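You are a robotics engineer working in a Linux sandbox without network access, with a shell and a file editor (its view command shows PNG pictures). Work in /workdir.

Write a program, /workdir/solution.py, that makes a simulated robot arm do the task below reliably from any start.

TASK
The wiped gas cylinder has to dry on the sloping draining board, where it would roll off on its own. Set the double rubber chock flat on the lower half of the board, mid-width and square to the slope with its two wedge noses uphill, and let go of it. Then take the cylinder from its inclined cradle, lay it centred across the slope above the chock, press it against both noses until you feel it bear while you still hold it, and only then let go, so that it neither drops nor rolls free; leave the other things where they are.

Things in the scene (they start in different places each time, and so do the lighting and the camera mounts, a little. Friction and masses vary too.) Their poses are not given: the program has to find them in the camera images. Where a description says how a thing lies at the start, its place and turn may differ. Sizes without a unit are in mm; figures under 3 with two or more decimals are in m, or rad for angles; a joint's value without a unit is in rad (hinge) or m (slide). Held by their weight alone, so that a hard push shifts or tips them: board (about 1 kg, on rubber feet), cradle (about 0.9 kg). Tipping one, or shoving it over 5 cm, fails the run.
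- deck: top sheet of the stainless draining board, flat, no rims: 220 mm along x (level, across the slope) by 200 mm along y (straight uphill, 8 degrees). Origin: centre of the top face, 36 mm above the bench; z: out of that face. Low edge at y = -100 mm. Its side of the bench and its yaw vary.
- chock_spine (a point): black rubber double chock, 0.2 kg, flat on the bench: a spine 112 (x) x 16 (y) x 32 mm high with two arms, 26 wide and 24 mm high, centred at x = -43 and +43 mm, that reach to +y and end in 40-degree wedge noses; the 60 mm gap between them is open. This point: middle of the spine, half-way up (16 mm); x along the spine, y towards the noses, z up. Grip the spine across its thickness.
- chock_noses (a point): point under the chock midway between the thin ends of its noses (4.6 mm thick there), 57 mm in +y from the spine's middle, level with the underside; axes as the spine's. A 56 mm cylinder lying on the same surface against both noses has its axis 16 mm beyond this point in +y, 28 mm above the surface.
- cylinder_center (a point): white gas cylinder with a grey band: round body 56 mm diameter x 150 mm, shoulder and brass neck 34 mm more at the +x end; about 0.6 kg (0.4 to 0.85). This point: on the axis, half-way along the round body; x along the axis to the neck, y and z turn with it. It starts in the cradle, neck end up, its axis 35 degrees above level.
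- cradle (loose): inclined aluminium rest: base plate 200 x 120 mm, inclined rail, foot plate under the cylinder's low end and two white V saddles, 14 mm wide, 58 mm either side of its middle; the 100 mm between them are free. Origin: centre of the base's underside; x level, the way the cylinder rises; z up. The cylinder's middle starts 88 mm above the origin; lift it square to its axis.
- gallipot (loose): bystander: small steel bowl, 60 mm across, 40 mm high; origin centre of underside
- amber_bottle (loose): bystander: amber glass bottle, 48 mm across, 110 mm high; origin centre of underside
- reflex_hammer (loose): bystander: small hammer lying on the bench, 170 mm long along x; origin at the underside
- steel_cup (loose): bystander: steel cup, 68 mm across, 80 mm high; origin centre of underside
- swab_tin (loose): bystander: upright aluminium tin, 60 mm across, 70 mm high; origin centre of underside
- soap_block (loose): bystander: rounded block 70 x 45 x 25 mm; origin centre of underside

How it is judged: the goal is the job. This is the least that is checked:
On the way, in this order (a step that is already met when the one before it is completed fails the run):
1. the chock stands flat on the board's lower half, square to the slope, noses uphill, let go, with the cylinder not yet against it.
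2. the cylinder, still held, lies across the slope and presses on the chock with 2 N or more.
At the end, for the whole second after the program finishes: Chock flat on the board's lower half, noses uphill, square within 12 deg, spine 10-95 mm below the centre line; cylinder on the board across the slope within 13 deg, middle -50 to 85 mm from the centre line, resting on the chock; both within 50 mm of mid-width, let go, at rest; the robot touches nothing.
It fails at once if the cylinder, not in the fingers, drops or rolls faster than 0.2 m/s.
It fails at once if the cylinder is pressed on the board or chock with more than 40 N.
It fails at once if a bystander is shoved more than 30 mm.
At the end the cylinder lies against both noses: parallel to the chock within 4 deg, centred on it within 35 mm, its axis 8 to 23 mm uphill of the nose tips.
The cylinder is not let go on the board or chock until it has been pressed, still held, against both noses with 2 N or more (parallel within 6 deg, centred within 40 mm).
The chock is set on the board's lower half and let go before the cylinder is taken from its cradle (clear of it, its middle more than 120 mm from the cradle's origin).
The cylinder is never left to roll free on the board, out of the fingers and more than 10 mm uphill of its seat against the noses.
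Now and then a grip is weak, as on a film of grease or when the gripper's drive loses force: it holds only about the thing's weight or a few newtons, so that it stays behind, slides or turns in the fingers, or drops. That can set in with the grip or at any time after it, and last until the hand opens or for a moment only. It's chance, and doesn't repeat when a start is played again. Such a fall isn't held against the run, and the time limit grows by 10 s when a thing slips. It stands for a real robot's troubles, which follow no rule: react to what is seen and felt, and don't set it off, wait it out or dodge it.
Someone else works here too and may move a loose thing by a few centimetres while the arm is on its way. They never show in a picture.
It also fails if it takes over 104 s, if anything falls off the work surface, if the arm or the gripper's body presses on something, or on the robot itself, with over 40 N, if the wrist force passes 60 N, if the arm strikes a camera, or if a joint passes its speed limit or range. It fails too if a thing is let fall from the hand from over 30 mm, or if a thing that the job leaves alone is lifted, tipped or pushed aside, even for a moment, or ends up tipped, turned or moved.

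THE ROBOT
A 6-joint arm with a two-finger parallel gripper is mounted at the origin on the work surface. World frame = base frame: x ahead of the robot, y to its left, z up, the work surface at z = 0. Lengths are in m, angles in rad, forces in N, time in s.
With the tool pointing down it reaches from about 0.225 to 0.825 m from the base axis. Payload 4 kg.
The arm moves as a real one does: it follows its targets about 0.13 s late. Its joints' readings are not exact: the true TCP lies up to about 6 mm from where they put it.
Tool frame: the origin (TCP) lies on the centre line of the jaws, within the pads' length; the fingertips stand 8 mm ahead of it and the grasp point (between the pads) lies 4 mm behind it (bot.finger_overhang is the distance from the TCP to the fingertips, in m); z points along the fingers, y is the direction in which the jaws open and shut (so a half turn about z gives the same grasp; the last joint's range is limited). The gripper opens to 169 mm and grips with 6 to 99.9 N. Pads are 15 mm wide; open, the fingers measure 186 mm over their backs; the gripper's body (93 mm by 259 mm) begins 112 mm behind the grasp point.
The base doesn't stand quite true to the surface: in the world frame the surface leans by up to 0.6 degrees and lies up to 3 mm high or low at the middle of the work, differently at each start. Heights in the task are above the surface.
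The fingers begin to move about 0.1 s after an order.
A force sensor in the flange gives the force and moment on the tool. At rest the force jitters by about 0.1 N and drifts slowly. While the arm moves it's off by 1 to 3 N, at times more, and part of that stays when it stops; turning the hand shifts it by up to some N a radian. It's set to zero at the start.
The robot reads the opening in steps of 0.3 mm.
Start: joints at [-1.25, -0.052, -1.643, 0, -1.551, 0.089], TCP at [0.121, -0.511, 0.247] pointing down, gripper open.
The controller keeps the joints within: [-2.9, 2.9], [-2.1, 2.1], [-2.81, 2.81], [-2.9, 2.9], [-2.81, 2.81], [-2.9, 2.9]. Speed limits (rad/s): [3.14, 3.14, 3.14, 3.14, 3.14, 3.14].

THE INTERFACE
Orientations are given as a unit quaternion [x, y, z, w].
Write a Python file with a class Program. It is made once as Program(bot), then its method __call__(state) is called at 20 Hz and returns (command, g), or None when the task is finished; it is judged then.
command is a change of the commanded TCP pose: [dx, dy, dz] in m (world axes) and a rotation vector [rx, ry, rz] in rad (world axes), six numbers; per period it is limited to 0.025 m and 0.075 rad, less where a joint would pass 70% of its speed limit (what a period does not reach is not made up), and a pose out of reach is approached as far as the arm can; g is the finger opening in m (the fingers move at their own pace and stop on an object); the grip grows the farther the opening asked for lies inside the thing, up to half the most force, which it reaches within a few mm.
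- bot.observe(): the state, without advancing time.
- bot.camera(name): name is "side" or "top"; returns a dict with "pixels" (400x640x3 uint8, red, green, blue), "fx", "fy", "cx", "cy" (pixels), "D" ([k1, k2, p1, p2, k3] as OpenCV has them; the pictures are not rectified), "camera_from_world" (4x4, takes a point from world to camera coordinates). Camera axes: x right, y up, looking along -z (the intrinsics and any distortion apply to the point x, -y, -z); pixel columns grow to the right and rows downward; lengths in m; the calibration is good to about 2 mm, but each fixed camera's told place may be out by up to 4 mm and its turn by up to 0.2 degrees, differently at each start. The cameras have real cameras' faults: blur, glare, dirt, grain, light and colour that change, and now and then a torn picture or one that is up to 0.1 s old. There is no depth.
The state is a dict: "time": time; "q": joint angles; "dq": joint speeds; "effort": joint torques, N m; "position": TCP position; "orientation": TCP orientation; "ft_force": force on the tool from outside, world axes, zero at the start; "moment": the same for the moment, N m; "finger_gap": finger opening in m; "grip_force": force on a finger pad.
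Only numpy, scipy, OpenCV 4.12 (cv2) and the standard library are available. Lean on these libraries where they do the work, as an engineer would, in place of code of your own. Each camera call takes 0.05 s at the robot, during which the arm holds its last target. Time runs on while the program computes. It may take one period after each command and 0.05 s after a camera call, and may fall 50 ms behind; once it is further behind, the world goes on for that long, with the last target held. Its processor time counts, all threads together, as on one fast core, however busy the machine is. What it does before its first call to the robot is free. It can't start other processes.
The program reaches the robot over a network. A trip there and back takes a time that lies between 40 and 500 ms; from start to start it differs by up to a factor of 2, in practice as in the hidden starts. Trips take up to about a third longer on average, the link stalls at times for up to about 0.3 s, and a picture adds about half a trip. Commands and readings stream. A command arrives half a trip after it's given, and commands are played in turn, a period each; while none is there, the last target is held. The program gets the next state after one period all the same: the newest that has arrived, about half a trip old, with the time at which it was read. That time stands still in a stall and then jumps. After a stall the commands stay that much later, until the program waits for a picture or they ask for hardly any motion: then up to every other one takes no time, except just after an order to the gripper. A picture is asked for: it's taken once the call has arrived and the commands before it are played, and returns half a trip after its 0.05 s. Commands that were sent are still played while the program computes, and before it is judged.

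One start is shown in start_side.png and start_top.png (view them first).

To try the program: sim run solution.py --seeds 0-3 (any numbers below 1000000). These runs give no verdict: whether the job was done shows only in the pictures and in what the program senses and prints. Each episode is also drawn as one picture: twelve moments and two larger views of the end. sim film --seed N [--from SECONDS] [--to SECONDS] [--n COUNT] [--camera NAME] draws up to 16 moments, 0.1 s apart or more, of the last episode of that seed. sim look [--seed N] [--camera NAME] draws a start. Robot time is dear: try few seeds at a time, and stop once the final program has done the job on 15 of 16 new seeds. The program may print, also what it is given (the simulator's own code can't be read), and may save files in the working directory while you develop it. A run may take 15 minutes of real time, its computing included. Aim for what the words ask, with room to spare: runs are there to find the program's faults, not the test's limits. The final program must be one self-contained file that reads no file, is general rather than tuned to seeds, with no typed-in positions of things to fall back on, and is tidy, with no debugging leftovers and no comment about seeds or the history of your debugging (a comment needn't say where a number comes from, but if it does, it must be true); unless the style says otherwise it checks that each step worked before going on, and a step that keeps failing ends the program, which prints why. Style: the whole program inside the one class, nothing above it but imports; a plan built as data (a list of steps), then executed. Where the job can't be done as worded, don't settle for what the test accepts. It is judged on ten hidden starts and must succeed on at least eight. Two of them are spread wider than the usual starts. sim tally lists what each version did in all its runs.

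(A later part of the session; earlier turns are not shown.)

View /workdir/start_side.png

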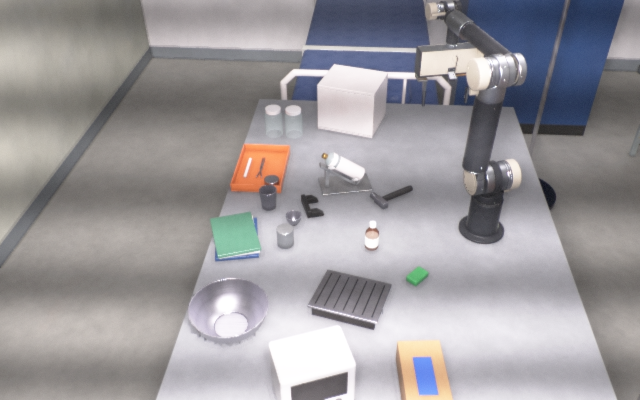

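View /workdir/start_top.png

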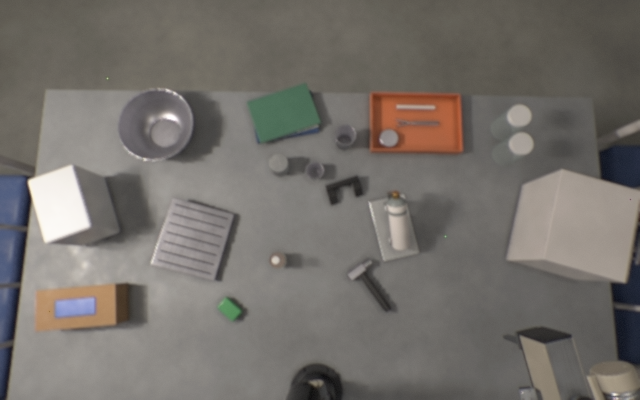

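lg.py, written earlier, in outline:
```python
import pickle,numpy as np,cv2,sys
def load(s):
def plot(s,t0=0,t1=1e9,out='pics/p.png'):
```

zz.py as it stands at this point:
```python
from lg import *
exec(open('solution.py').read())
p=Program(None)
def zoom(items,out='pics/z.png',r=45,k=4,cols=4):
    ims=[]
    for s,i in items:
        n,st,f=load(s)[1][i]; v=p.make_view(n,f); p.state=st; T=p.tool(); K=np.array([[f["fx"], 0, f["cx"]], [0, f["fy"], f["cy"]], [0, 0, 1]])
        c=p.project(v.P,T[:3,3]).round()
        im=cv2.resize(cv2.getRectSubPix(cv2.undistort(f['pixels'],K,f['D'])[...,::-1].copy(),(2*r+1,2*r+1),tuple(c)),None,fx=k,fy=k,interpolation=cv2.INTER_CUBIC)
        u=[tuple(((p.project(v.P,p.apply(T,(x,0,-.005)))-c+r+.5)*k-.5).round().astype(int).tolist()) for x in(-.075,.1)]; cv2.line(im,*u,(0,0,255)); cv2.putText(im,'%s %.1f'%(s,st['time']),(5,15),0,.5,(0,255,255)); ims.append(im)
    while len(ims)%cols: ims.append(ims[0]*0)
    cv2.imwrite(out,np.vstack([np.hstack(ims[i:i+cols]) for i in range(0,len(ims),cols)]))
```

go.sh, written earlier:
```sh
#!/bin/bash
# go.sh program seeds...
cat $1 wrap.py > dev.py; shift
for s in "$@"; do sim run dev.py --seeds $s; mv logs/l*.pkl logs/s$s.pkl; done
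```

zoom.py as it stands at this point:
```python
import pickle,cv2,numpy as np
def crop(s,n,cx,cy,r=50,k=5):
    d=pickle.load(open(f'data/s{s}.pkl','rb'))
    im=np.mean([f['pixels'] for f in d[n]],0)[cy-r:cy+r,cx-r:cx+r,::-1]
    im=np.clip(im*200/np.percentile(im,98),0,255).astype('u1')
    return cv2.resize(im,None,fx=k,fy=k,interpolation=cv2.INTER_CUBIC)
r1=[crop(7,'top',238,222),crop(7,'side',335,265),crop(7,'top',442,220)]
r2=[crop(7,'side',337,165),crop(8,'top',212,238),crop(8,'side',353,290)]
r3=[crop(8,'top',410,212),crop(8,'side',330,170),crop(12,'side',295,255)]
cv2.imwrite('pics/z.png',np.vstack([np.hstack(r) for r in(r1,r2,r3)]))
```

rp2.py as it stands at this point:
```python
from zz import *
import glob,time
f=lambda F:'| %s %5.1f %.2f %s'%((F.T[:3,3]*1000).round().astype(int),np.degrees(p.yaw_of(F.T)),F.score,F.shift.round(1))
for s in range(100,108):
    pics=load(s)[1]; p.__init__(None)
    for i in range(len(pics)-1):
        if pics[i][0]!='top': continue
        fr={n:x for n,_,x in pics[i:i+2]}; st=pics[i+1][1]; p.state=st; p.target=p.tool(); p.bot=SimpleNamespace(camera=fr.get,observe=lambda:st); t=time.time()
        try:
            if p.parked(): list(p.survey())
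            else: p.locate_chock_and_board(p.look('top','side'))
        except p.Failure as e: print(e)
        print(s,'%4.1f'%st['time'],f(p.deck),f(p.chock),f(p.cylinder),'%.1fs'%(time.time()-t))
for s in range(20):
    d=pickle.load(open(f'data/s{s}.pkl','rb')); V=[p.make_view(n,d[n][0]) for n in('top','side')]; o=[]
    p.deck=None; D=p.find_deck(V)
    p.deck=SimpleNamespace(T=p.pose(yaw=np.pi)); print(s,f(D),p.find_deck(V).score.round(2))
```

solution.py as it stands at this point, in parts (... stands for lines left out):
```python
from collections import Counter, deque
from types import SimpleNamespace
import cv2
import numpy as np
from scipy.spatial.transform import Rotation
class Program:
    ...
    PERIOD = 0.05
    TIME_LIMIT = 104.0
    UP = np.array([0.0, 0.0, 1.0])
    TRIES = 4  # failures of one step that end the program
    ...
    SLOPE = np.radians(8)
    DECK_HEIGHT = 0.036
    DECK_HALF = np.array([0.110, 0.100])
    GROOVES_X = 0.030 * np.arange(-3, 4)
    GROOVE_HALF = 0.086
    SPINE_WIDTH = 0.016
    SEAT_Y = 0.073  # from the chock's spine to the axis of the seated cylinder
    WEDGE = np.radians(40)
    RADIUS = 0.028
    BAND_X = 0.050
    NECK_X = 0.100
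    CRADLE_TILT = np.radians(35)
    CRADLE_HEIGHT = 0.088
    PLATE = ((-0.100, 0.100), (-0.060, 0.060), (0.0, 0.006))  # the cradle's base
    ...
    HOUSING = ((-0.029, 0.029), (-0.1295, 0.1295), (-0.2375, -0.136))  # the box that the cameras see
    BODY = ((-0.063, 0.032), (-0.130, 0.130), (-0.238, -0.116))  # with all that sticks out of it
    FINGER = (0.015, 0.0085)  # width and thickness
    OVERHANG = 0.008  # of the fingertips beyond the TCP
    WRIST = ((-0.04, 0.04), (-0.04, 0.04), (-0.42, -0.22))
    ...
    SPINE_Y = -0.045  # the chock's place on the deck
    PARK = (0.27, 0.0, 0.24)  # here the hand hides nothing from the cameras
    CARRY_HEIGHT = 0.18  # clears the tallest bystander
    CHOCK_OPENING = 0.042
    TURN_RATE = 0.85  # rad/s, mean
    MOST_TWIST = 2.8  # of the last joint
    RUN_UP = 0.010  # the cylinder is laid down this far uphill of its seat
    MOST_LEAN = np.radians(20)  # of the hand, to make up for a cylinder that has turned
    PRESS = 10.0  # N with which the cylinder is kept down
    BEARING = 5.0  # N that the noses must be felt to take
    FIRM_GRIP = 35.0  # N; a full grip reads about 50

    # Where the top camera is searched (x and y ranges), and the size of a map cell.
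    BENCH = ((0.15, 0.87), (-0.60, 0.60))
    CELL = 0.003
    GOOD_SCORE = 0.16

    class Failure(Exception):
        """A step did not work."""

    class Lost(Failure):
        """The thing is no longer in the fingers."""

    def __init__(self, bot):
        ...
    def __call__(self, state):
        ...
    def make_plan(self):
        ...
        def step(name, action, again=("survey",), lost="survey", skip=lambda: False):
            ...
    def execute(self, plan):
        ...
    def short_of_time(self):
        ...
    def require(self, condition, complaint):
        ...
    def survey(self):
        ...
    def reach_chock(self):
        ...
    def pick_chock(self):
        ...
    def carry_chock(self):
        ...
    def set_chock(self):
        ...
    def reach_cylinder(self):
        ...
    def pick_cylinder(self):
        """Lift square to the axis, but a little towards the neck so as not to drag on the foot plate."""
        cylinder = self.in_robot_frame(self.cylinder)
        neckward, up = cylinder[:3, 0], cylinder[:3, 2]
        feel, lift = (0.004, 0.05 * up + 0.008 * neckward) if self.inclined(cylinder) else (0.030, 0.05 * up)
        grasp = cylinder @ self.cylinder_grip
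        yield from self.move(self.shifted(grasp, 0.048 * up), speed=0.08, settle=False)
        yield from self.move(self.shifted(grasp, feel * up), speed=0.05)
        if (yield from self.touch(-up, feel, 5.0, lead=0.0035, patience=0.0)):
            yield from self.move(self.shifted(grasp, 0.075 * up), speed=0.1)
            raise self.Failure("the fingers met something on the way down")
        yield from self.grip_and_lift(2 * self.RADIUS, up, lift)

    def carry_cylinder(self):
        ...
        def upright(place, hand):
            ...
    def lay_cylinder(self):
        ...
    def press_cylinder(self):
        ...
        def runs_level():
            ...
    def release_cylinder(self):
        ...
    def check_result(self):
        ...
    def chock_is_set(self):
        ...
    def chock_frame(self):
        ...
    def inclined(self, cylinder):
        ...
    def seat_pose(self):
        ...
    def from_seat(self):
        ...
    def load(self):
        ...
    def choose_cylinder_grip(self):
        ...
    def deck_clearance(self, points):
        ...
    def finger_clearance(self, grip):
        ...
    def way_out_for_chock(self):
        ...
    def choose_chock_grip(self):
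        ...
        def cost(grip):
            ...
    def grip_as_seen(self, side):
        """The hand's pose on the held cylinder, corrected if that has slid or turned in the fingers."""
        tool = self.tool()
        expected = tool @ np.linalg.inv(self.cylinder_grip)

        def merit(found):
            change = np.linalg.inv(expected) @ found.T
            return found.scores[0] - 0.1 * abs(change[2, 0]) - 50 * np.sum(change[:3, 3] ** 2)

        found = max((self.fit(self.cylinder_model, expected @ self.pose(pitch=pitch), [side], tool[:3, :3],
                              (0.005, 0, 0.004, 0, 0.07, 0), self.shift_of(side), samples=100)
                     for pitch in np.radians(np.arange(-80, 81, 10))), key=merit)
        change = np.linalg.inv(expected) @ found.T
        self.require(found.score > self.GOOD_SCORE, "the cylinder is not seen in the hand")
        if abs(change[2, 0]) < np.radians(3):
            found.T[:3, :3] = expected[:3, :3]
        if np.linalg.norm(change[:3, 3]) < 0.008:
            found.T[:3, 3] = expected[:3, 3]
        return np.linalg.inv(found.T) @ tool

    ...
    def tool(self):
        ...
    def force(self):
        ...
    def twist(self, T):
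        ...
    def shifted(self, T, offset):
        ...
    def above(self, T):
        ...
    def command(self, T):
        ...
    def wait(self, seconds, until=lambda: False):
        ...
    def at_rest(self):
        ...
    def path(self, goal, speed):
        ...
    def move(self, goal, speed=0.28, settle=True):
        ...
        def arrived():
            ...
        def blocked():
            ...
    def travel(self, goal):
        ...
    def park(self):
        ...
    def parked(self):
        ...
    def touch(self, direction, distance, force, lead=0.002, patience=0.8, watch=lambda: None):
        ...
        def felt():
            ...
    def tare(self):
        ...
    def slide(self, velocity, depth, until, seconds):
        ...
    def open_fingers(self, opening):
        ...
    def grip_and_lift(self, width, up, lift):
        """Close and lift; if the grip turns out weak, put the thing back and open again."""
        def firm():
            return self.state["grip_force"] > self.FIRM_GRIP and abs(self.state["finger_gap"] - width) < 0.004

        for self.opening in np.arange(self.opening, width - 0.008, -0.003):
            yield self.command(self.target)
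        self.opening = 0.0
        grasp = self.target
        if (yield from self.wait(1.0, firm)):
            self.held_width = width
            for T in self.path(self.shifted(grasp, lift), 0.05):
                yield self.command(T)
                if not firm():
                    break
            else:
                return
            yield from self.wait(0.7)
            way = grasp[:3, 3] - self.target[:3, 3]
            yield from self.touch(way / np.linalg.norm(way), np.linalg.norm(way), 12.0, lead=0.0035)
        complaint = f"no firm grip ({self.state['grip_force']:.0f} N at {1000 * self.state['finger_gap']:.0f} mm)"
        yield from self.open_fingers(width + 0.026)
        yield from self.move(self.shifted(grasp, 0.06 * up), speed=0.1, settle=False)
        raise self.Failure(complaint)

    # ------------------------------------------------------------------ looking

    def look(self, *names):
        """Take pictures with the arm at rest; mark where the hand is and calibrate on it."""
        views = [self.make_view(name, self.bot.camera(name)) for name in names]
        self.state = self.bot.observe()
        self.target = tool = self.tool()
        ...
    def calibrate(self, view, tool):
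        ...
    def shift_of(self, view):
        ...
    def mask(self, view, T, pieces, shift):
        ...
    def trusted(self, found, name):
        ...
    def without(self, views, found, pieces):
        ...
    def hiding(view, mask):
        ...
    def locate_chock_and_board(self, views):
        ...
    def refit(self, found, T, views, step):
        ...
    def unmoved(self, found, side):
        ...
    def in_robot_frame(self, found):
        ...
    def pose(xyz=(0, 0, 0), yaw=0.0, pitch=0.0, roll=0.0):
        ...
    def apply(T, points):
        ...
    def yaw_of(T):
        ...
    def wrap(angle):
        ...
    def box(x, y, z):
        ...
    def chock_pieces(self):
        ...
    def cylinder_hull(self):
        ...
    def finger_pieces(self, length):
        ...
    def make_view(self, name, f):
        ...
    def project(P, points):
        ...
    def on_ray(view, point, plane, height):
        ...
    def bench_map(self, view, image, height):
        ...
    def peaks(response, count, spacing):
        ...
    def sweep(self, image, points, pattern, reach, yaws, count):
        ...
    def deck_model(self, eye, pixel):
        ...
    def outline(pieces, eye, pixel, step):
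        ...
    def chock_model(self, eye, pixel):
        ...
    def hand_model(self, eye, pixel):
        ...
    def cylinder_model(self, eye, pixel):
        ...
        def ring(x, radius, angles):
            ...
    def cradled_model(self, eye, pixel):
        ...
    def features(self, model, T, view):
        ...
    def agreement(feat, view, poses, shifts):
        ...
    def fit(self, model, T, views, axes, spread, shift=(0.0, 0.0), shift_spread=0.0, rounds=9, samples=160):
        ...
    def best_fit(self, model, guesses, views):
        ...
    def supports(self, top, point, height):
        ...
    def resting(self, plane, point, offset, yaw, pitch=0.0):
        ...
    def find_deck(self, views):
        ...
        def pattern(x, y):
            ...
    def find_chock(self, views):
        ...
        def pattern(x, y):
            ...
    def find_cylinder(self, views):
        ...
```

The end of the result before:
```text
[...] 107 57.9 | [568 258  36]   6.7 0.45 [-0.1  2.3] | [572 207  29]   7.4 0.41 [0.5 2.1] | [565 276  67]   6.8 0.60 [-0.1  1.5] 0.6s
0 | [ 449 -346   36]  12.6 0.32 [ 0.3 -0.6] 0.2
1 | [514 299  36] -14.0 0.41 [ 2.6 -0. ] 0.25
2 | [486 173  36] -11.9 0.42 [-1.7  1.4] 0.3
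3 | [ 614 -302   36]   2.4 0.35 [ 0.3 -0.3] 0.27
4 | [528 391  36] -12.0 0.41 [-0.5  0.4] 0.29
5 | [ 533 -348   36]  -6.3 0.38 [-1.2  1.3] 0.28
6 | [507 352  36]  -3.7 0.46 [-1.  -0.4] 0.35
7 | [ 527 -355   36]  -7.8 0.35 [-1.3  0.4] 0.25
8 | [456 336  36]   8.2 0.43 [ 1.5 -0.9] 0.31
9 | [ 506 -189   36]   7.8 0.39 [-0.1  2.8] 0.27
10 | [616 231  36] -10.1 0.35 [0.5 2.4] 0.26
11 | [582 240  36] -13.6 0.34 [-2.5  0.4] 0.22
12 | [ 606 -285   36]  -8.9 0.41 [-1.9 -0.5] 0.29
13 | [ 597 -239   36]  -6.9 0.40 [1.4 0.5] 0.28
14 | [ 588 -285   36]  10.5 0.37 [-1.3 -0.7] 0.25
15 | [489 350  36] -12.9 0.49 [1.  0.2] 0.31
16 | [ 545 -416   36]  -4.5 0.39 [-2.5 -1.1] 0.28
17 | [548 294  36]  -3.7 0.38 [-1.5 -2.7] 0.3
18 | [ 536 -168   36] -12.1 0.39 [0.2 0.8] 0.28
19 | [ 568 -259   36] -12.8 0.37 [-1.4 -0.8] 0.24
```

```bash
cd /workdir; python3 - <<'E'
s=open('solution.py').read()
s=s.replace("(0.030, 0.05 * up)","(0.042, 0.05 * up)")
open('solution.py','w').write(s)
E
cat solution.py > t1.py; cat >> t1.py <<'E'
_P=Program
class Program(_P):
    once=True
    def reach_chock(s):
        yield from _P.reach_chock(s); s.spot=s.chock.T[:3,3].copy()
    def carry_cylinder(s):
        if s.once:
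            s.once=False
            yield from s.move(s.pose((*s.target[:2,3],.18),s.yaw_of(s.target),roll=np.pi),speed=.15,settle=False)
            yield from s.travel(s.pose((*s.spot[:2],.042),0.35,roll=np.pi))
            yield from s.touch(-s.UP,.035,5.,lead=.003)
            yield from s.open_fingers(.08); print('laid at',s.state['time'])
            raise s.Lost('test')
        yield from _P.carry_cylinder(s)
E
./go.sh t1.py 104 106 | grep -v '1 run\|printed'
```

```text
seed 104: ran (92.24 s, 2.58 s of it while the program computed)
  peaks (forces smoothed over 0.04 s; joint_speed as a share of its limit): {'wrist_N': 17.26, 'joint_speed': 0.44}
    laid at 40.275
    40.3 s: 'carry cylinder' failed: test
    58.1 s: 'pick up cylinder' failed: no firm grip (50 N at 55 mm)
    The noses bore 17 N.
    Chock on the board: x -2 mm, y -54 mm, 1.9 deg. Cylinder from its seat: x 3 mm, y 3 mm, -1.1 deg.
    90.7 s: done.
seed 104 drawn, picture: /workdir/pics/film_55_104.png
seed 106: ran (83.88 s, 2.4 s of it while the program computed)
  peaks (forces smoothed over 0.04 s; joint_speed as a share of its limit): {'wrist_N': 14.95, 'joint_speed': 0.42}
    laid at 41.275
    41.3 s: 'carry cylinder' failed: test
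    The noses bore 20 N.
    Chock on the board: x -1 mm, y -51 mm, -0.8 deg. Cylinder from its seat: x -3 mm, y -2 mm, 0.6 deg.
    82.3 s: done.
seed 106 drawn, picture: /workdir/pics/film_56_106.png
```

```bash
cd /workdir; python3 - <<'E'
s=open('solution.py').read()
i=s.index("        if (yield from self.wait(1.0, firm)):"); j=s.index("    # ------------------------------------------------------------------ looking")
s=s[:i]+'''        gripped = yield from self.wait(1.0, firm)
        if gripped:
            self.held_width = width
            for T in self.path(self.shifted(grasp, lift), 0.05):
                yield self.command(T)
                if not firm():
                    break
            else:
                return
        complaint = f"no firm grip ({self.state['grip_force']:.0f} N at {1000 * self.state['finger_gap']:.0f} mm)"
        if gripped:
            yield from self.wait(0.7)
            way = grasp[:3, 3] - self.target[:3, 3]
            yield from self.touch(way / np.linalg.norm(way), np.linalg.norm(way), 12.0, lead=0.0035)
        yield from self.open_fingers(width + 0.026)
        yield from self.move(self.shifted(grasp, 0.06 * up), speed=0.1, settle=False)
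        raise self.Failure(complaint)

'''+s[j:]
open('solution.py','w').write(s)
from lg import *
print([(round(x[0]['time'],2),round(x[0]['grip_force'])) for x in load(104)[0] if 52<x[0]['time']<56][::2])
E
sed -n '/- looking/,$p' solution.py; grep -c . solution.py; grep -n 'DBG\|seed' solution.py
```

```text
[(52.03, 0), (52.12, 0), (52.23, 0), (52.33, 0), (52.43, 0), (52.49, 0), (52.63, 0), (52.72, 0), (52.83, 0), (52.92, 0), (53.03, 0), (53.12, 0), (53.23, 2), (53.33, 50), (53.43, 50), (53.53, 50), (53.63, 34), (53.73, 33), (53.83, 33), (53.93, 33), (54.03, 50), (54.13, 50), (54.23, 50), (54.33, 50), (54.43, 50), (54.53, 50), (54.63, 50), (54.73, 50), (54.83, 50), (54.93, 50), (55.03, 50), (55.13, 50), (55.23, 50), (55.33, 50), (55.43, 50), (55.52, 50), (55.63, 50), (55.73, 50), (55.83, 50), (55.92, 50)]
    # ------------------------------------------------------------------ looking

    def look(self, *names):
        """Take pictures with the arm at rest; mark where the hand is and calibrate on it."""
        views = [self.make_view(name, self.bot.camera(name)) for name in names]
        self.state = self.bot.observe()
        self.target = tool = self.tool()
        for view in views:
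            leaning = tool[2, 2] > -0.9  # an upright hand is hidden from above by the wrist
            if not self.parked() and (view.name == "side" or leaning):
                self.calibrate(view, tool)
            hand = [self.box(*self.HOUSING), self.box(*self.WRIST), *self.finger_pieces(0.145)]
            view.hidden = self.mask(view, tool, hand, self.shift_of(view))
        return views

    def calibrate(self, view, tool):
        """Measure by how many pixels the hand appears away from where the joints put it."""
        steps = np.arange(-6, 6.1, 0.25)
        shifts = self.box(steps, steps, [0])[:, :2]
        feat = self.features(self.hand_model, tool, view)
        scores = self.agreement(feat, view, np.tile(tool, (len(shifts), 1, 1)), shifts) / feat.weight.sum()
        scores -= 0.005 * ((shifts - self.shift_of(view)) ** 2).sum(axis=1)
        if scores.max() > 0.3:
            self.camera_shift[view.name] = shifts[scores.argmax()]

    def shift_of(self, view):
        return self.camera_shift.get(view.name, np.zeros(2))

    def mask(self, view, T, pieces, shift):
        """The pixels that convex pieces cover at a pose."""
        mask = np.zeros(view.bright.shape, np.uint8)
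        for piece in pieces:
            uv = self.project(view.P, self.apply(T, piece)) + shift
            cv2.fillConvexPoly(mask, cv2.convexHull(uv.round().astype(np.int32)), 1)
        return cv2.dilate(mask, np.ones((5, 5), np.uint8)) > 0

    def trusted(self, found, name):
        self.require(found.score > self.GOOD_SCORE, f"the {name} cannot be made out in the pictures")
        return found

    def without(self, views, found, pieces):
        """The views with a found thing blanked out, so that it does not mislead other fits."""
        return [self.hiding(view, self.mask(view, found.T, pieces, shift))
                for view, shift in zip(views, (0, found.shift))]

    @staticmethod
    def hiding(view, mask):
        return SimpleNamespace(**{**vars(view), "hidden": view.hidden | mask})

    def locate_chock_and_board(self, views):
        """A partly covered board counts as moved only if a new place fits clearly better."""
        chock = self.find_chock(views)
        bare = self.without(views, chock, self.chock_pieces())
        deck, before = self.find_deck(bare), self.refit(self.deck, self.deck.T, bare, 0.0003)
        if deck.score > max(before.score + 0.05, self.GOOD_SCORE):
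            self.deck = deck
            chock = self.find_chock(views)
        self.chock = self.trusted(chock, "chock")

    def refit(self, found, T, views, step):
        return self.fit(found.model, T, views, found.plane[:3, :3], (step, step, 0, 0, 0, 10 * step),
                        found.shift, rounds=6)

    def unmoved(self, found, side):
        """Whether a new side view shows a thing in the same place as the view it was found in."""
        earlier = found.views[1]
        then = self.refit(found, found.T, [self.hiding(earlier, side.hidden)], 0.0003)
        there, nearby = (self.refit(found, then.T, [self.hiding(side, earlier.hidden)], step)
                         for step in (0.0003, 0.003))
        drift = np.linalg.norm(nearby.T[:3, 3] - then.T[:3, 3])
        return there.score > 0.65 * then.score - 0.02 and (drift < 0.007 or nearby.score < 1.2 * there.score + 0.02)

    def in_robot_frame(self, found):
        """A found pose moved to where the joints' readings will have it, by weighted least squares
        over both sight lines and the thing's known height."""
        point = found.T[:3, 3]
        level, doubt = (0.0, 0.004) if self.level is None else (self.level, 0.0015)
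        rows, values = [self.UP[None] / doubt], [[level / doubt]]
        for view, seen in zip(found.views, (np.zeros(2), found.shift)):
            pixel = np.linalg.norm(point - view.eye) / view.focal
            doubt = (0.0025 if view.name in self.camera_shift else 0.005) / pixel
            slope = (self.project(view.P, point + 0.001 * np.eye(3)) - self.project(view.P, point)).T / 0.001
            rows.append(slope / doubt)
            values.append((seen - self.shift_of(view)) / doubt)
        return self.shifted(found.T, np.linalg.lstsq(np.vstack(rows), np.concatenate(values), rcond=None)[0])

    # ------------------------------------------------------------------ geometry

    @staticmethod
    def pose(xyz=(0, 0, 0), yaw=0.0, pitch=0.0, roll=0.0):
        T = np.eye(4)
        T[:3, :3] = Rotation.from_euler("ZYX", [yaw, pitch, roll]).as_matrix()
        T[:3, 3] = xyz
        return T

    @staticmethod
    def apply(T, points):
        return np.asarray(points) @ T[:3, :3].T + T[:3, 3]

    @staticmethod
    def yaw_of(T):
        return np.arctan2(T[1, 0], T[0, 0])

    @staticmethod
    def wrap(angle):
        return (angle + np.pi) % (2 * np.pi) - np.pi

    @staticmethod
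    def box(x, y, z):
        return np.array(np.meshgrid(x, y, z), float).reshape(3, -1).T

    def chock_pieces(self):
        """The chock as convex pieces: the spine and the two arms."""
        pieces = [self.box((-0.056, 0.056), (-0.008, 0.008), (0, 0.032))]
        profile = ((0.0, 0.0), (0.0, 0.024), (0.034, 0.024), (0.057, 0.0046), (0.057, 0.0))
        for side in (-1, 1):
            pieces.append(np.array([(side * x, y, z) for x in (0.030, 0.056) for y, z in profile]))
        return pieces

    def cylinder_hull(self):
        return np.array([(x, self.RADIUS * np.cos(angle), self.RADIUS * np.sin(angle))
                         for x in (-0.075, self.NECK_X) for angle in np.radians(np.arange(0, 360, 30))])

    def finger_pieces(self, length):
        half = self.state["finger_gap"] / 2
        width, thickness = self.FINGER
        heights = (self.OVERHANG - length, self.OVERHANG)
        return [self.box((-width / 2, width / 2), (side * half, side * (half + thickness)), heights)
                for side in (-1, 1)]

    # ------------------------------------------------------------------ pictures

    def make_view(self, name, f):
        """Rectify a frame; stack its log brightness over its log yellowness in one image."""
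        K = np.array([[f["fx"], 0, f["cx"]], [0, f["fy"], f["cy"]], [0, 0, 1]])
        rgb = np.asarray(f["pixels"], np.float32)
        rgb = cv2.GaussianBlur(cv2.undistort(rgb, K, np.asarray(f["D"])), (0, 0), 0.7) + 8
        bright = np.log(rgb.mean(axis=2))
        yellow = np.log((rgb[..., 0] + rgb[..., 1]) / (2 * rgb[..., 2]))
        P = K @ np.diag([1, -1, -1]) @ np.asarray(f["camera_from_world"])[:3]
        return SimpleNamespace(name=name, bright=bright, yellow=yellow, stack=np.vstack([bright, yellow]),
                               P=P, eye=-np.linalg.solve(P[:, :3], P[:, 3]), focal=f["fx"],
                               hidden=np.zeros(bright.shape, bool))

    @staticmethod
    def project(P, points):
        h = points @ P[:, :3].T + P[:, 3]
        return h[..., :2] / h[..., 2:]

    @staticmethod
    def on_ray(view, point, plane, height):
        """Where the sight line through a point lies at a height above a plane."""
        ray, normal = point - view.eye, plane[:3, 2]
        return view.eye + ray * (height + normal @ (plane[:3, 3] - view.eye)) / (normal @ ray)

    def bench_map(self, view, image, height):
        """The image redrawn on a level plane; rows run along y and columns along x."""
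        x, y = np.meshgrid(*(np.arange(*span, self.CELL) for span in self.BENCH))
        points = np.dstack([x, y, np.full_like(x, height)])
        uv = self.project(view.P, points).astype(np.float32)
        return cv2.remap(image, uv, None, cv2.INTER_LINEAR, borderMode=cv2.BORDER_REPLICATE), points

    @staticmethod
    def peaks(response, count, spacing):
        local = response == cv2.dilate(response, np.ones((spacing, spacing), np.uint8))
        cells = np.argwhere(local)
        return [tuple(c) for c in cells[np.argsort(-response[local])[:count]]]

    def sweep(self, image, points, pattern, reach, yaws, count):
        """Match pattern(x, y) at every place and yaw; return the best (point, yaw) pairs."""
        n = int(reach / self.CELL)
        x, y = np.meshgrid(*[np.arange(-n, n + 1) * self.CELL] * 2)
        matches = []
        for yaw in yaws:
            c, s = np.cos(yaw), np.sin(yaw)
            template = cv2.GaussianBlur(pattern(c * x + s * y, c * y - s * x).astype(np.float32), (0, 0), 0.8)
            matches.append(cv2.matchTemplate(image, template, cv2.TM_CCOEFF_NORMED))
        matches = np.array(matches)
        return [(points[r + n, c + n], yaws[matches[:, r, c].argmax()])
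                for r, c in self.peaks(matches.max(axis=0), count, 7)]

    # ------------------------------------------------------------------ appearance models
    # A model lists groups of point pairs in the thing's frame, as seen from the point `eye`:
    # (lighter points, darker points, weight, typical contrast, image channel, factor for reversed contrast)

    def deck_model(self, eye, pixel):
        """The sheet's edge, and dark grooves that are equally lit on both sides and end where they should."""
        beside = np.array([0.008, 0, 0])
        grooves = self.box(self.GROOVES_X, np.linspace(-0.065, 0.065, 8), [0])
        tips, beyond = (self.box(self.GROOVES_X, (-y, y), [0]) for y in self.GROOVE_HALF + np.array([-0.005, 0.005]))
        edge = self.outline([self.box(*np.outer(self.DECK_HALF, (-1, 1)), [0])], eye, pixel, 5)
        return [(np.vstack([line - beside, line + beside]), np.vstack([line, line]), weight, 0.15, 0, reverse)
                for line, weight, reverse in ((grooves, 0.7, -1), (tips, 0.3, -1), (beyond, -0.25, 1))
                ] + [(grooves - beside, grooves + beside, -0.4, 0.15, 0, 1), (*edge, 0.3, 0.2, 0, 1)]

    @staticmethod
    def outline(pieces, eye, pixel, step):
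        """Points just outside and just inside the joint silhouette of convex pieces."""
        ahead = np.vstack(pieces).mean(axis=0) - eye
        ahead /= np.linalg.norm(ahead)
        basis = np.linalg.svd(ahead[None])[2][1:]
        flat = [((p - eye) @ basis.T / ((p - eye) @ ahead)[:, None] * np.linalg.norm(eye) / pixel).astype(np.float32)
                for p in pieces]
        hulls = [cv2.convexHull(f, returnPoints=False).ravel() for f in flat]
        edges, normals = [], []
        for piece, uv, hull in zip(pieces, flat, hulls):
            for i, j in zip(hull, np.roll(hull, -1)):
                length = np.linalg.norm(uv[j] - uv[i])
                count = round(length / step)
                for t in (np.arange(count) + 0.5) / max(count, 1):
                    normal = np.array([uv[j, 1] - uv[i, 1], uv[i, 0] - uv[j, 0]]) / length
                    outside = (uv[i] + t * (uv[j] - uv[i]) + 1.5 * normal).tolist()
                    if all(cv2.pointPolygonTest(f[h], outside, False) < 0 for f, h in zip(flat, hulls)):
                        edges.append(piece[i] + t * (piece[j] - piece[i]))
                        normals.append(1.4 * pixel * normal @ basis)
        return np.array(edges) + normals, np.array(edges) - normals

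    def chock_model(self, eye, pixel):
        return [(*self.outline(self.chock_pieces(), eye, pixel, 2), 1.0, 0.6, 0, -1)]

    def hand_model(self, eye, pixel):
        """The fingers, the housing's light side panel and its dark end."""
        x, y, z = np.array(self.HOUSING)
        inset = np.array([0.002, -0.002])
        facing = eye / np.linalg.norm(eye)
        groups = [(*self.outline(self.finger_pieces(0.04), eye, pixel, 1.5), 0.4, 0.3, 0, 1)]
        if abs(facing[0]) > 0.15:
            panel = self.box([x[int(facing[0] > 0)]], y + 3 * inset, z + inset)
            groups.append((*self.outline([panel], eye, pixel, 4)[::-1], 0.3, 0.3, 0, 0))
        if abs(facing[1]) > 0.15:
            end = self.box(x, [y[int(facing[1] > 0)]], z)
            groups.append((*self.outline([end], eye, pixel, 2), 0.3, 0.3, 0, 0))
        return groups

    def cylinder_model(self, eye, pixel):
        axis = np.array([1.0, 0, 0])
        near = eye * (0, 1, 1) / np.linalg.norm(eye[1:])
        across = np.array([0, -near[2], near[1]])

        def ring(x, radius, angles):
            return x * axis + radius * (np.outer(np.cos(angles), near) + np.outer(np.sin(angles), across))

        r, d = self.RADIUS, 1.3 * pixel
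        arc = np.linspace(-1, 1, 9)
        base_arc = arc + np.pi * (eye[0] < 0)
        along = np.outer(np.tile(np.linspace(-0.068, 0.038, 12), 2), axis)
        sides = np.outer(np.repeat([-1, 1], 12), across)
        turn = np.arange(12) * np.pi / 6
        halo = np.outer(np.cos(turn), across) + np.outer(np.sin(turn), np.cross(across, eye / np.linalg.norm(eye)))
        neck = self.NECK_X * axis
        return [(along + (r - d) * sides, along + (r + d) * sides, 0.35, 0.25, 0, 0.5),
                (ring(d - 0.075, r, base_arc), ring(-d - 0.075, r, base_arc), 0.1, 0.25, 0, 0.5),
                (np.vstack([ring(self.BAND_X + s, r, arc) for s in (-0.011, 0.011)]),
                 np.vstack([ring(self.BAND_X, r, arc)] * 2), 0.2, 0.25, 0, -1),
                (ring(0.069, r, arc), ring(0.081, r - 0.003, arc), 0.1, 0.25, 0, -1),
                (neck + 0.005 * halo, neck + 0.016 * halo, 0.25, 0.3, 1, -1)]

    def cradled_model(self, eye, pixel):
        """The cylinder together with the cradle's base plate, whose long edges sharpen the yaw."""
        cradle = np.linalg.inv(self.pose((0, 0, self.CRADLE_HEIGHT), pitch=-self.CRADLE_TILT))
        plate = self.outline([self.apply(cradle, self.box(*self.PLATE))], eye, pixel, 3)
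        return self.cylinder_model(eye, pixel) + [(*plate, 0.8, 0.2, 0, 1)]

    # ------------------------------------------------------------------ model fitting

    def features(self, model, T, view):
        """A model's pairs for one pose and view, with no weight on hidden ones."""
        eye = self.apply(np.linalg.inv(T), view.eye)
        groups = model(eye, np.linalg.norm(eye) / view.focal)
        pairs = np.stack([np.vstack([g[k] for g in groups]) for k in (0, 1)])
        traits = np.vstack([np.tile([g[2] / len(g[0]), *g[3:]], (len(g[0]), 1)) for g in groups])
        uv = self.project(view.P, self.apply(T, pairs)).round().astype(int)
        uv = np.clip(uv, 0, np.array(view.hidden.shape[::-1]) - 1)
        traits[view.hidden[uv[..., 1], uv[..., 0]].any(axis=0), 0] = 0
        weight, contrast, channel, reverse = traits.T
        return SimpleNamespace(pairs=pairs, weight=weight, contrast=contrast,
                               row=channel * len(view.bright), reverse=reverse)

    @staticmethod
    def agreement(feat, view, poses, shifts):
        """How well a view shows the features, for many poses and image shifts at once."""
        P = view.P @ poses
        h = P[:, :, :3] @ feat.pairs.reshape(-1, 3).T + P[:, :, 3:]
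        u = h[:, 0] / h[:, 2] + shifts[:, :1]
        v = np.clip(h[:, 1] / h[:, 2] + shifts[:, 1:], 0, len(view.bright) - 1) + np.tile(feat.row, 2)
        values = cv2.remap(view.stack, u.astype(np.float32), v.astype(np.float32), cv2.INTER_LINEAR,
                           borderMode=cv2.BORDER_REPLICATE)
        lighter, darker = np.split(values, 2, axis=1)
        d = lighter - darker
        d = np.maximum(d, -d * feat.reverse)
        return (d / (abs(d) + feat.contrast)) @ feat.weight

    def fit(self, model, T, views, axes, spread, shift=(0.0, 0.0), shift_spread=0.0, rounds=9, samples=160):
        """Cross-entropy search for the pose that best explains the views.

        spread gives the first steps along and about the columns of axes. The side view may be
        shifted by some pixels, which takes up the disagreement of the two calibrations.
        """
        sigma = np.r_[spread, shift_spread, shift_spread]
        root, shift = np.diag(sigma), np.array(shift, float)
        start = shift.copy()
        for k in range(rounds):
            if k % 3 == 0:
                feats = [self.features(model, T, view) for view in views]
            steps = self.random.standard_normal((samples, 8)) @ root.T * (sigma > 0)
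            steps[0] = 0
            poses = np.tile(T, (samples, 1, 1))
            poses[:, :3, 3] += steps[:, :3] @ axes.T
            poses[:, :3, :3] = Rotation.from_rotvec(steps[:, 3:6] @ axes.T).as_matrix() @ T[:3, :3]
            shifts = shift + steps[:, 6:]
            scores = np.array([self.agreement(f, view, poses, shifts * (view.name == "side"))
                               for f, view in zip(feats, views)])
            order = np.argsort(0.001 * ((shifts - start) ** 2).sum(axis=1) - scores.sum(axis=0))
            best = order[0]
            T, shift = poses[best], shifts[best]
            elite = steps[order[:samples // 10]] - steps[best]
            root = np.linalg.cholesky(0.6 * elite.T @ elite / len(elite) + 0.1 * root @ root.T + 1e-12 * np.eye(8))
        visible = np.array([f.weight.clip(0).sum() for f in feats])
        return SimpleNamespace(T=T, model=model, views=views, shift=shift, scores=scores[:, best], visible=visible,
                               score=scores[:, best].sum() / max(visible.sum(), 0.3))

    def best_fit(self, model, guesses, views):
        """Fit each guess (pose, the plane it rests on) roughly, then the best ones finely."""
        rough = [(self.fit(model, T, views, plane[:3, :3], (0.004, 0.004, 0, 0, 0, 0.06),
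                           shift_spread=1.5, rounds=6, samples=100), plane) for T, plane in guesses]
        rough.sort(key=lambda r: -r[0].score)
        fine = [(self.fit(model, f.T, views, plane[:3, :3], (0.002, 0.002, 0, 0, 0, 0.02), f.shift, 1.0), plane)
                for f, plane in rough[:3]]
        found, found.plane = max(fine, key=lambda r: r[0].score)
        return found

    def supports(self, top, point, height):
        """The planes on which a thing seen in the direction of a point may rest."""
        deck = self.deck.T
        local = self.apply(np.linalg.inv(deck), self.on_ray(top, point, deck, height))
        return [np.eye(4), deck] if np.all(abs(local[:2]) < self.DECK_HALF + 0.03) else [np.eye(4)]

    def resting(self, plane, point, offset, yaw, pitch=0.0):
        """The pose, turned on a plane, that puts a thing's own point `offset` at a world point."""
        T = plane @ self.pose(yaw=yaw - self.yaw_of(plane), pitch=pitch)
        T[:3, 3] = point - T[:3, :3] @ offset
        return T

    def find_deck(self, views):
        top = views[0]
        image, points = self.bench_map(top, top.bright, self.DECK_HEIGHT)
        ridges = np.clip(image - cv2.medianBlur(image, 5), -0.08, 0.02)

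        def pattern(x, y):
            return -1.0 * (abs(x[..., None] - self.GROOVES_X).min(axis=-1) < 0.003) * (abs(y) < self.GROOVE_HALF)

        found = self.sweep(ridges, points, pattern, 0.12, np.radians(np.arange(0, 180, 3)), 2)
        guesses = [(self.pose(point, yaw + half_turn, roll=self.SLOPE) @ self.pose((x, 0, 0)), np.eye(4))
                   for point, yaw in found for half_turn in (0, np.pi) for x in self.GROOVES_X[2:5]]
        if self.deck is not None:
            guesses = [g for g in guesses if g[0][:3, 0] @ self.deck.T[:3, 0] > 0] + [(self.deck.T, np.eye(4))]
        return self.best_fit(self.deck_model, guesses, views)

    def find_chock(self, views):
        top = views[0]
        centre = np.array([0, 0.024, 0.022])
        image, points = self.bench_map(top, top.bright, centre[2])

        def pattern(x, y):
            y = y + centre[1]
            return -1.0 * (abs(x) < 0.056) * (y > -0.008) * np.where(abs(x) > 0.030, y < 0.057, y < 0.008)

        guesses = [(self.resting(plane, self.on_ray(top, point, plane, centre[2]), centre, yaw), plane)
                   for point, yaw in self.sweep(image, points, pattern, 0.072, np.radians(np.arange(0, 360, 10)), 5)
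                   for plane in self.supports(top, point, centre[2])]
        if self.chock is not None:
            guesses.append((self.chock.T, self.chock.plane))
        return self.best_fit(self.chock_model, guesses, views)

    def find_cylinder(self, views):
        """Try every way of resting around each small yellow spot, taken as the brass neck."""
        top = views[0]
        image, points = self.bench_map(top, top.yellow, self.CRADLE_HEIGHT)
        spots = cv2.GaussianBlur(cv2.morphologyEx(image, cv2.MORPH_TOPHAT, np.ones((13, 13), np.uint8)), (0, 0), 2)
        neck = np.array([self.NECK_X, 0, 0])
        cradled = (np.eye(4), self.CRADLE_HEIGHT + self.NECK_X * np.sin(self.CRADLE_TILT), -self.CRADLE_TILT)
        yaws = np.radians(np.arange(0, 360, 8))
        guesses = []
        for cell in self.peaks(spots, 12, 9):
            lying = [(plane, self.RADIUS, 0.0) for plane in self.supports(top, points[cell], self.RADIUS)]
            for plane, height, pitch in [cradled] + lying:
                point = self.on_ray(top, points[cell], plane, height)
                poses = np.array([self.resting(plane, point, neck, yaw, pitch) for yaw in yaws])
                feat = self.features(self.cylinder_model, poses[0], top)
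                scores = self.agreement(feat, top, poses, np.zeros((len(yaws), 2)))
                guesses += [(scores[i], poses[i], plane) for i in np.argsort(-scores)[:2]]
        guesses.sort(key=lambda g: -g[0])
        found = self.best_fit(self.cylinder_model, [g[1:] for g in guesses[:12]], views)
        if self.inclined(found.T):
            guesses = [(self.pose(found.T[:3, 3], self.yaw_of(found.T) + turn, -self.CRADLE_TILT), found.plane)
                       for turn in (-0.06, -0.03, 0, 0.03, 0.06)]
            found = self.best_fit(self.cradled_model, guesses, views)
        return found
858
```

```bash
cd /workdir; python3 - <<'E'
s=open('solution.py').read()
def sub(a,b,n=1):
    global s
    assert s.count(a)==n,(a,s.count(a))
    s=s.replace(a,b)
i=s.index("    def find_cylinder"); j=s.index("        if self.inclined(found.T):")
s=s[:i]+'''    def cylinder_guesses(self, view):
        """Try every way of resting around each small yellow spot, taken as the brass neck."""
        image, points = self.bench_map(view, view.yellow, self.CRADLE_HEIGHT)
        spots = cv2.GaussianBlur(cv2.morphologyEx(image, cv2.MORPH_TOPHAT, np.ones((13, 13), np.uint8)), (0, 0), 2)
        neck = np.array([self.NECK_X, 0, 0])
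        cradled = (np.eye(4), self.CRADLE_HEIGHT + self.NECK_X * np.sin(self.CRADLE_TILT), -self.CRADLE_TILT)
        yaws = np.radians(np.arange(0, 360, 8))
        guesses = []
        for cell in self.peaks(spots, 12, 9):
            lying = [(plane, self.RADIUS, 0.0) for plane in self.supports(view, points[cell], self.RADIUS)]
            for plane, height, pitch in [cradled] + lying:
                point = self.on_ray(view, points[cell], plane, height)
                poses = np.array([self.resting(plane, point, neck, yaw, pitch) for yaw in yaws])
                feat = self.features(self.cylinder_model, poses[0], view)
                scores = self.agreement(feat, view, poses, np.zeros((len(yaws), 2)))
                guesses += [(scores[i], poses[i], plane) for i in np.argsort(-scores)[:2]]
        return [guess[1:] for guess in sorted(guesses, key=lambda guess: -guess[0])]

    def find_cylinder(self, views):
        guesses = self.cylinder_guesses(views[0])[:12] + self.cylinder_guesses(views[1])[:6]
        found = self.best_fit(self.cylinder_model, guesses, views)
'''+s[j:]
sub("def supports(self, top, point, height)","def supports(self, view, point, height)"); sub("self.on_ray(top, point, deck, height)","self.on_ray(view, point, deck, height)")
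sub('''    def trusted(self, found, name):
        self.require(found.score > self.GOOD_SCORE,''','''    def trusted(self, found, name):
        self.require(found.score > self.LEAST_SCORE[name],''')
sub("    GOOD_SCORE = 0.16\n",'''    LEAST_SCORE = {"board": 0.16, "chock": 0.16, "cylinder": 0.25}  # of a fit that is believed\n''')
sub("0.05, self.GOOD_SCORE)",'0.05, self.LEAST_SCORE["board"])')
sub('''        self.require(found.score > self.GOOD_SCORE, "the cylinder is not seen in the hand")\n''','''        self.trusted(found, "cylinder")\n''')
sub("FIRM_GRIP = 35.0","FIRM_GRIP = 44.0")
sub('''        visible = np.array([f.weight.clip(0).sum() for f in feats])
        return SimpleNamespace(T=T, model=model, views=views, shift=shift, scores=scores[:, best], visible=visible,
                               score=scores[:, best].sum() / max(visible.sum(), 0.3))''','''        visible = sum(f.weight.clip(0).sum() for f in feats)
        return SimpleNamespace(T=T, model=model, views=views, shift=shift, scores=scores[:, best],
                               score=scores[:, best].sum() / max(visible, 0.3))''')
sub('''        found, found.plane = max(fine, key=lambda r: r[0].score)
''','''        found, plane = max(fine, key=lambda r: r[0].score)
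        found.plane = plane
''')
open('solution.py','w').write(s)
E
grep -n GOOD_ solution.py; cat > rp3.py <<'E'
from zz import *
for s in range(20):
    d=pickle.load(open(f'data/s{s}.pkl','rb')); p.__init__(None); p.state=d['st']; p.target=p.tool(); p.bot=SimpleNamespace(camera=lambda n:d[n][1],observe=lambda:d['st']); list(p.survey())
    print(s,*['| %s %5.1f %.2f'%((F.T[:3,3]*1000).round().astype(int),np.degrees(p.yaw_of(F.T)),F.score) for F in(p.deck,p.chock,p.cylinder)])
E
OMP_NUM_THREADS=1 python3 rp3.py && sim run solution.py --seeds 200-207 | grep -v 'printed'
```

```text
0 | [ 449 -346   36]  12.7 0.33 | [469  -4   0] 163.2 0.43 | [556 408  88]  -4.6 0.39
1 | [514 299  36] -14.0 0.41 | [501 -37   0]  49.9 0.40 | [ 552 -280   88]  22.4 0.43
2 | [486 173  36] -11.8 0.42 | [593 -61   0]  30.4 0.43 | [ 625 -274   88]   3.1 0.48
3 | [ 614 -302   36]   2.5 0.36 | [626  43   0]  55.1 0.41 | [512 258  88] -27.6 0.45
4 | [529 391  36] -11.9 0.41 | [562  98   0] -79.3 0.47 | [ 560 -322   88] -29.2 0.44
5 | [ 533 -348   36]  -6.3 0.39 | [529 107   0] -94.3 0.40 | [546 372  88]  -8.6 0.38
6 | [507 351  36]  -3.6 0.46 | [524 143   0] -172.7 0.45 | [ 545 -286   88] -12.5 0.47
7 | [ 527 -355   36]  -7.9 0.35 | [531  86   0]  88.1 0.41 | [488 290  88]   1.3 0.42
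8 | [456 335  36]   8.2 0.43 | [521 161   0] -139.6 0.44 | [ 562 -287   88]   6.0 0.48
9 | [ 506 -189   36]   7.9 0.39 | [641 -42   0] 136.3 0.40 | [495 152  88]  -7.6 0.41
10 | [616 230  36] -10.1 0.35 | [445  -1   0] -43.4 0.34 | [ 474 -365   88]  13.5 0.43
11 | [582 241  36] -13.6 0.34 | [457  -5   0] 155.4 0.41 | [ 493 -352   88] -37.7 0.36
12 | [ 606 -285   36]  -9.1 0.40 | [470 -75   0]  90.1 0.47 | [647 258  88] -33.8 0.46
13 | [ 597 -239   36]  -6.9 0.40 | [499  62   0]  -0.2 0.43 | [504 329  88]   1.0 0.40
14 | [ 588 -285   36]  10.5 0.36 | [451 -55   0] -144.2 0.44 | [477 211  88] -13.7 0.45
15 | [489 351  36] -12.9 0.49 | [ 614 -119    0] -84.0 0.32 | [ 494 -326   88]   9.6 0.41
16 | [ 545 -416   36]  -4.3 0.39 | [577 -61   0] 158.2 0.47 | [526 314  88]   0.9 0.39
17 | [548 294  36]  -4.0 0.38 | [428   0   0] -119.9 0.44 | [ 592 -283   88]  21.0 0.45
18 | [ 536 -168   36] -12.1 0.38 | [551  90   0]  93.0 0.36 | [521 259  88]  -6.4 0.38
19 | [ 568 -260   36] -12.7 0.37 | [443  79   0]   6.0 0.41 | [565 214  88] -27.7 0.45
seed 200: ran (63.84 s, 1.87 s of it while the program computed)
  peaks (forces smoothed over 0.04 s; joint_speed as a share of its limit): {'wrist_N': 13.62, 'joint_speed': 0.44}
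    The noses bore 18 N.
    Chock on the board: x -4 mm, y -57 mm, 2.7 deg. Cylinder from its seat: x 4 mm, y 4 mm, -0.8 deg.
    62.3 s: done.
seed 201: ran (57.59 s, 1.93 s of it while the program computed)
  peaks (forces smoothed over 0.04 s; joint_speed as a share of its limit): {'wrist_N': 12.76, 'joint_speed': 0.37}
    The noses bore 14 N.
    Chock on the board: x -2 mm, y -52 mm, -0.1 deg. Cylinder from its seat: x 5 mm, y 2 mm, 0.3 deg.
    56.1 s: done.
seed 202: ran (76.21 s, 2.67 s of it while the program computed)
  peaks (forces smoothed over 0.04 s; joint_speed as a share of its limit): {'wrist_N': 19.59, 'joint_speed': 0.47}
    27.1 s: 'reach cylinder' failed: the chock does not stand where it should
    41.8 s: 'pick up cylinder' failed: no firm grip (41 N at 55 mm)
    The noses bore 14 N.
    Chock on the board: x -4 mm, y -59 mm, 1.5 deg. Cylinder from its seat: x 10 mm, y 6 mm, -1.2 deg.
    74.7 s: done.
seed 203: ran (73.46 s, 2.56 s of it while the program computed)
  peaks (forces smoothed over 0.04 s; joint_speed as a share of its limit): {'wrist_N': 14.99, 'joint_speed': 0.5}; upsets: ['chock was moved 23 mm at 4.9 s']
    7.0 s: 'reach chock' failed: the chock has been moved
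    The noses bore 16 N.
    Chock on the board: x -2 mm, y -49 mm, 2.2 deg. Cylinder from its seat: x -4 mm, y 4 mm, -1.1 deg.
    71.9 s: done.
seed 204: ran (61.13 s, 1.85 s of it while the program computed)
  peaks (forces smoothed over 0.04 s; joint_speed as a share of its limit): {'wrist_N': 17.42, 'joint_speed': 0.51}
    The noses bore 18 N.
    Chock on the board: x 7 mm, y -56 mm, 1.9 deg. Cylinder from its seat: x 5 mm, y 2 mm, -0.4 deg.
    59.6 s: done.
seed 205: ran (68.61 s, 2.48 s of it while the program computed)
  peaks (forces smoothed over 0.04 s; joint_speed as a share of its limit): {'wrist_N': 14.39, 'joint_speed': 0.41}; upsets: ['chock was moved 21 mm at 4.1 s']
    6.2 s: 'reach chock' failed: the chock has been moved
    The noses bore 20 N.
    Chock on the board: x -7 mm, y -53 mm, 2.0 deg. Cylinder from its seat: x 7 mm, y 4 mm, -1.0 deg.
    67.1 s: done.
seed 206: ran (64.01 s, 2.45 s of it while the program computed)
  peaks (forces smoothed over 0.04 s; joint_speed as a share of its limit): {'wrist_N': 19.13, 'joint_speed': 0.71}; upsets: ['chock was moved 22 mm at 4.0 s']
    5.9 s: 'reach chock' failed: the chock has been moved
    The noses bore 15 N.
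    Chock on the board: x -2 mm, y -50 mm, -0.6 deg. Cylinder from its seat: x -3 mm, y 1 mm, 1.3 deg.
    62.5 s: done.
seed 207: ran (80.93 s, 2.57 s of it while the program computed)
  peaks (forces smoothed over 0.04 s; joint_speed as a share of its limit): {'wrist_N': 19.23, 'joint_speed': 0.45}; upsets: ['chock was moved 16 mm at 4.4 s']
    7.6 s: 'reach chock' failed: the chock has been moved
    63.8 s: 'press on noses' failed: the noses were not felt to bear
    The noses bore 14 N.
    Chock on the board: x -0 mm, y -59 mm, -0.6 deg. Cylinder from its seat: x -1 mm, y 1 mm, 0.1 deg.
    79.4 s: done.
seed 200 drawn, picture: /workdir/pics/film_64_200.png
seed 201 drawn, picture: /workdir/pics/film_64_201.png
seed 202 drawn, picture: /workdir/pics/film_64_202.png
seed 203 drawn, picture: /workdir/pics/film_64_203.png
seed 204 drawn, picture: /workdir/pics/film_64_204.png
seed 205 drawn, picture: /workdir/pics/film_64_205.png
seed 206 drawn, picture: /workdir/pics/film_64_206.png
seed 207 drawn, picture: /workdir/pics/film_64_207.png
8 run
```

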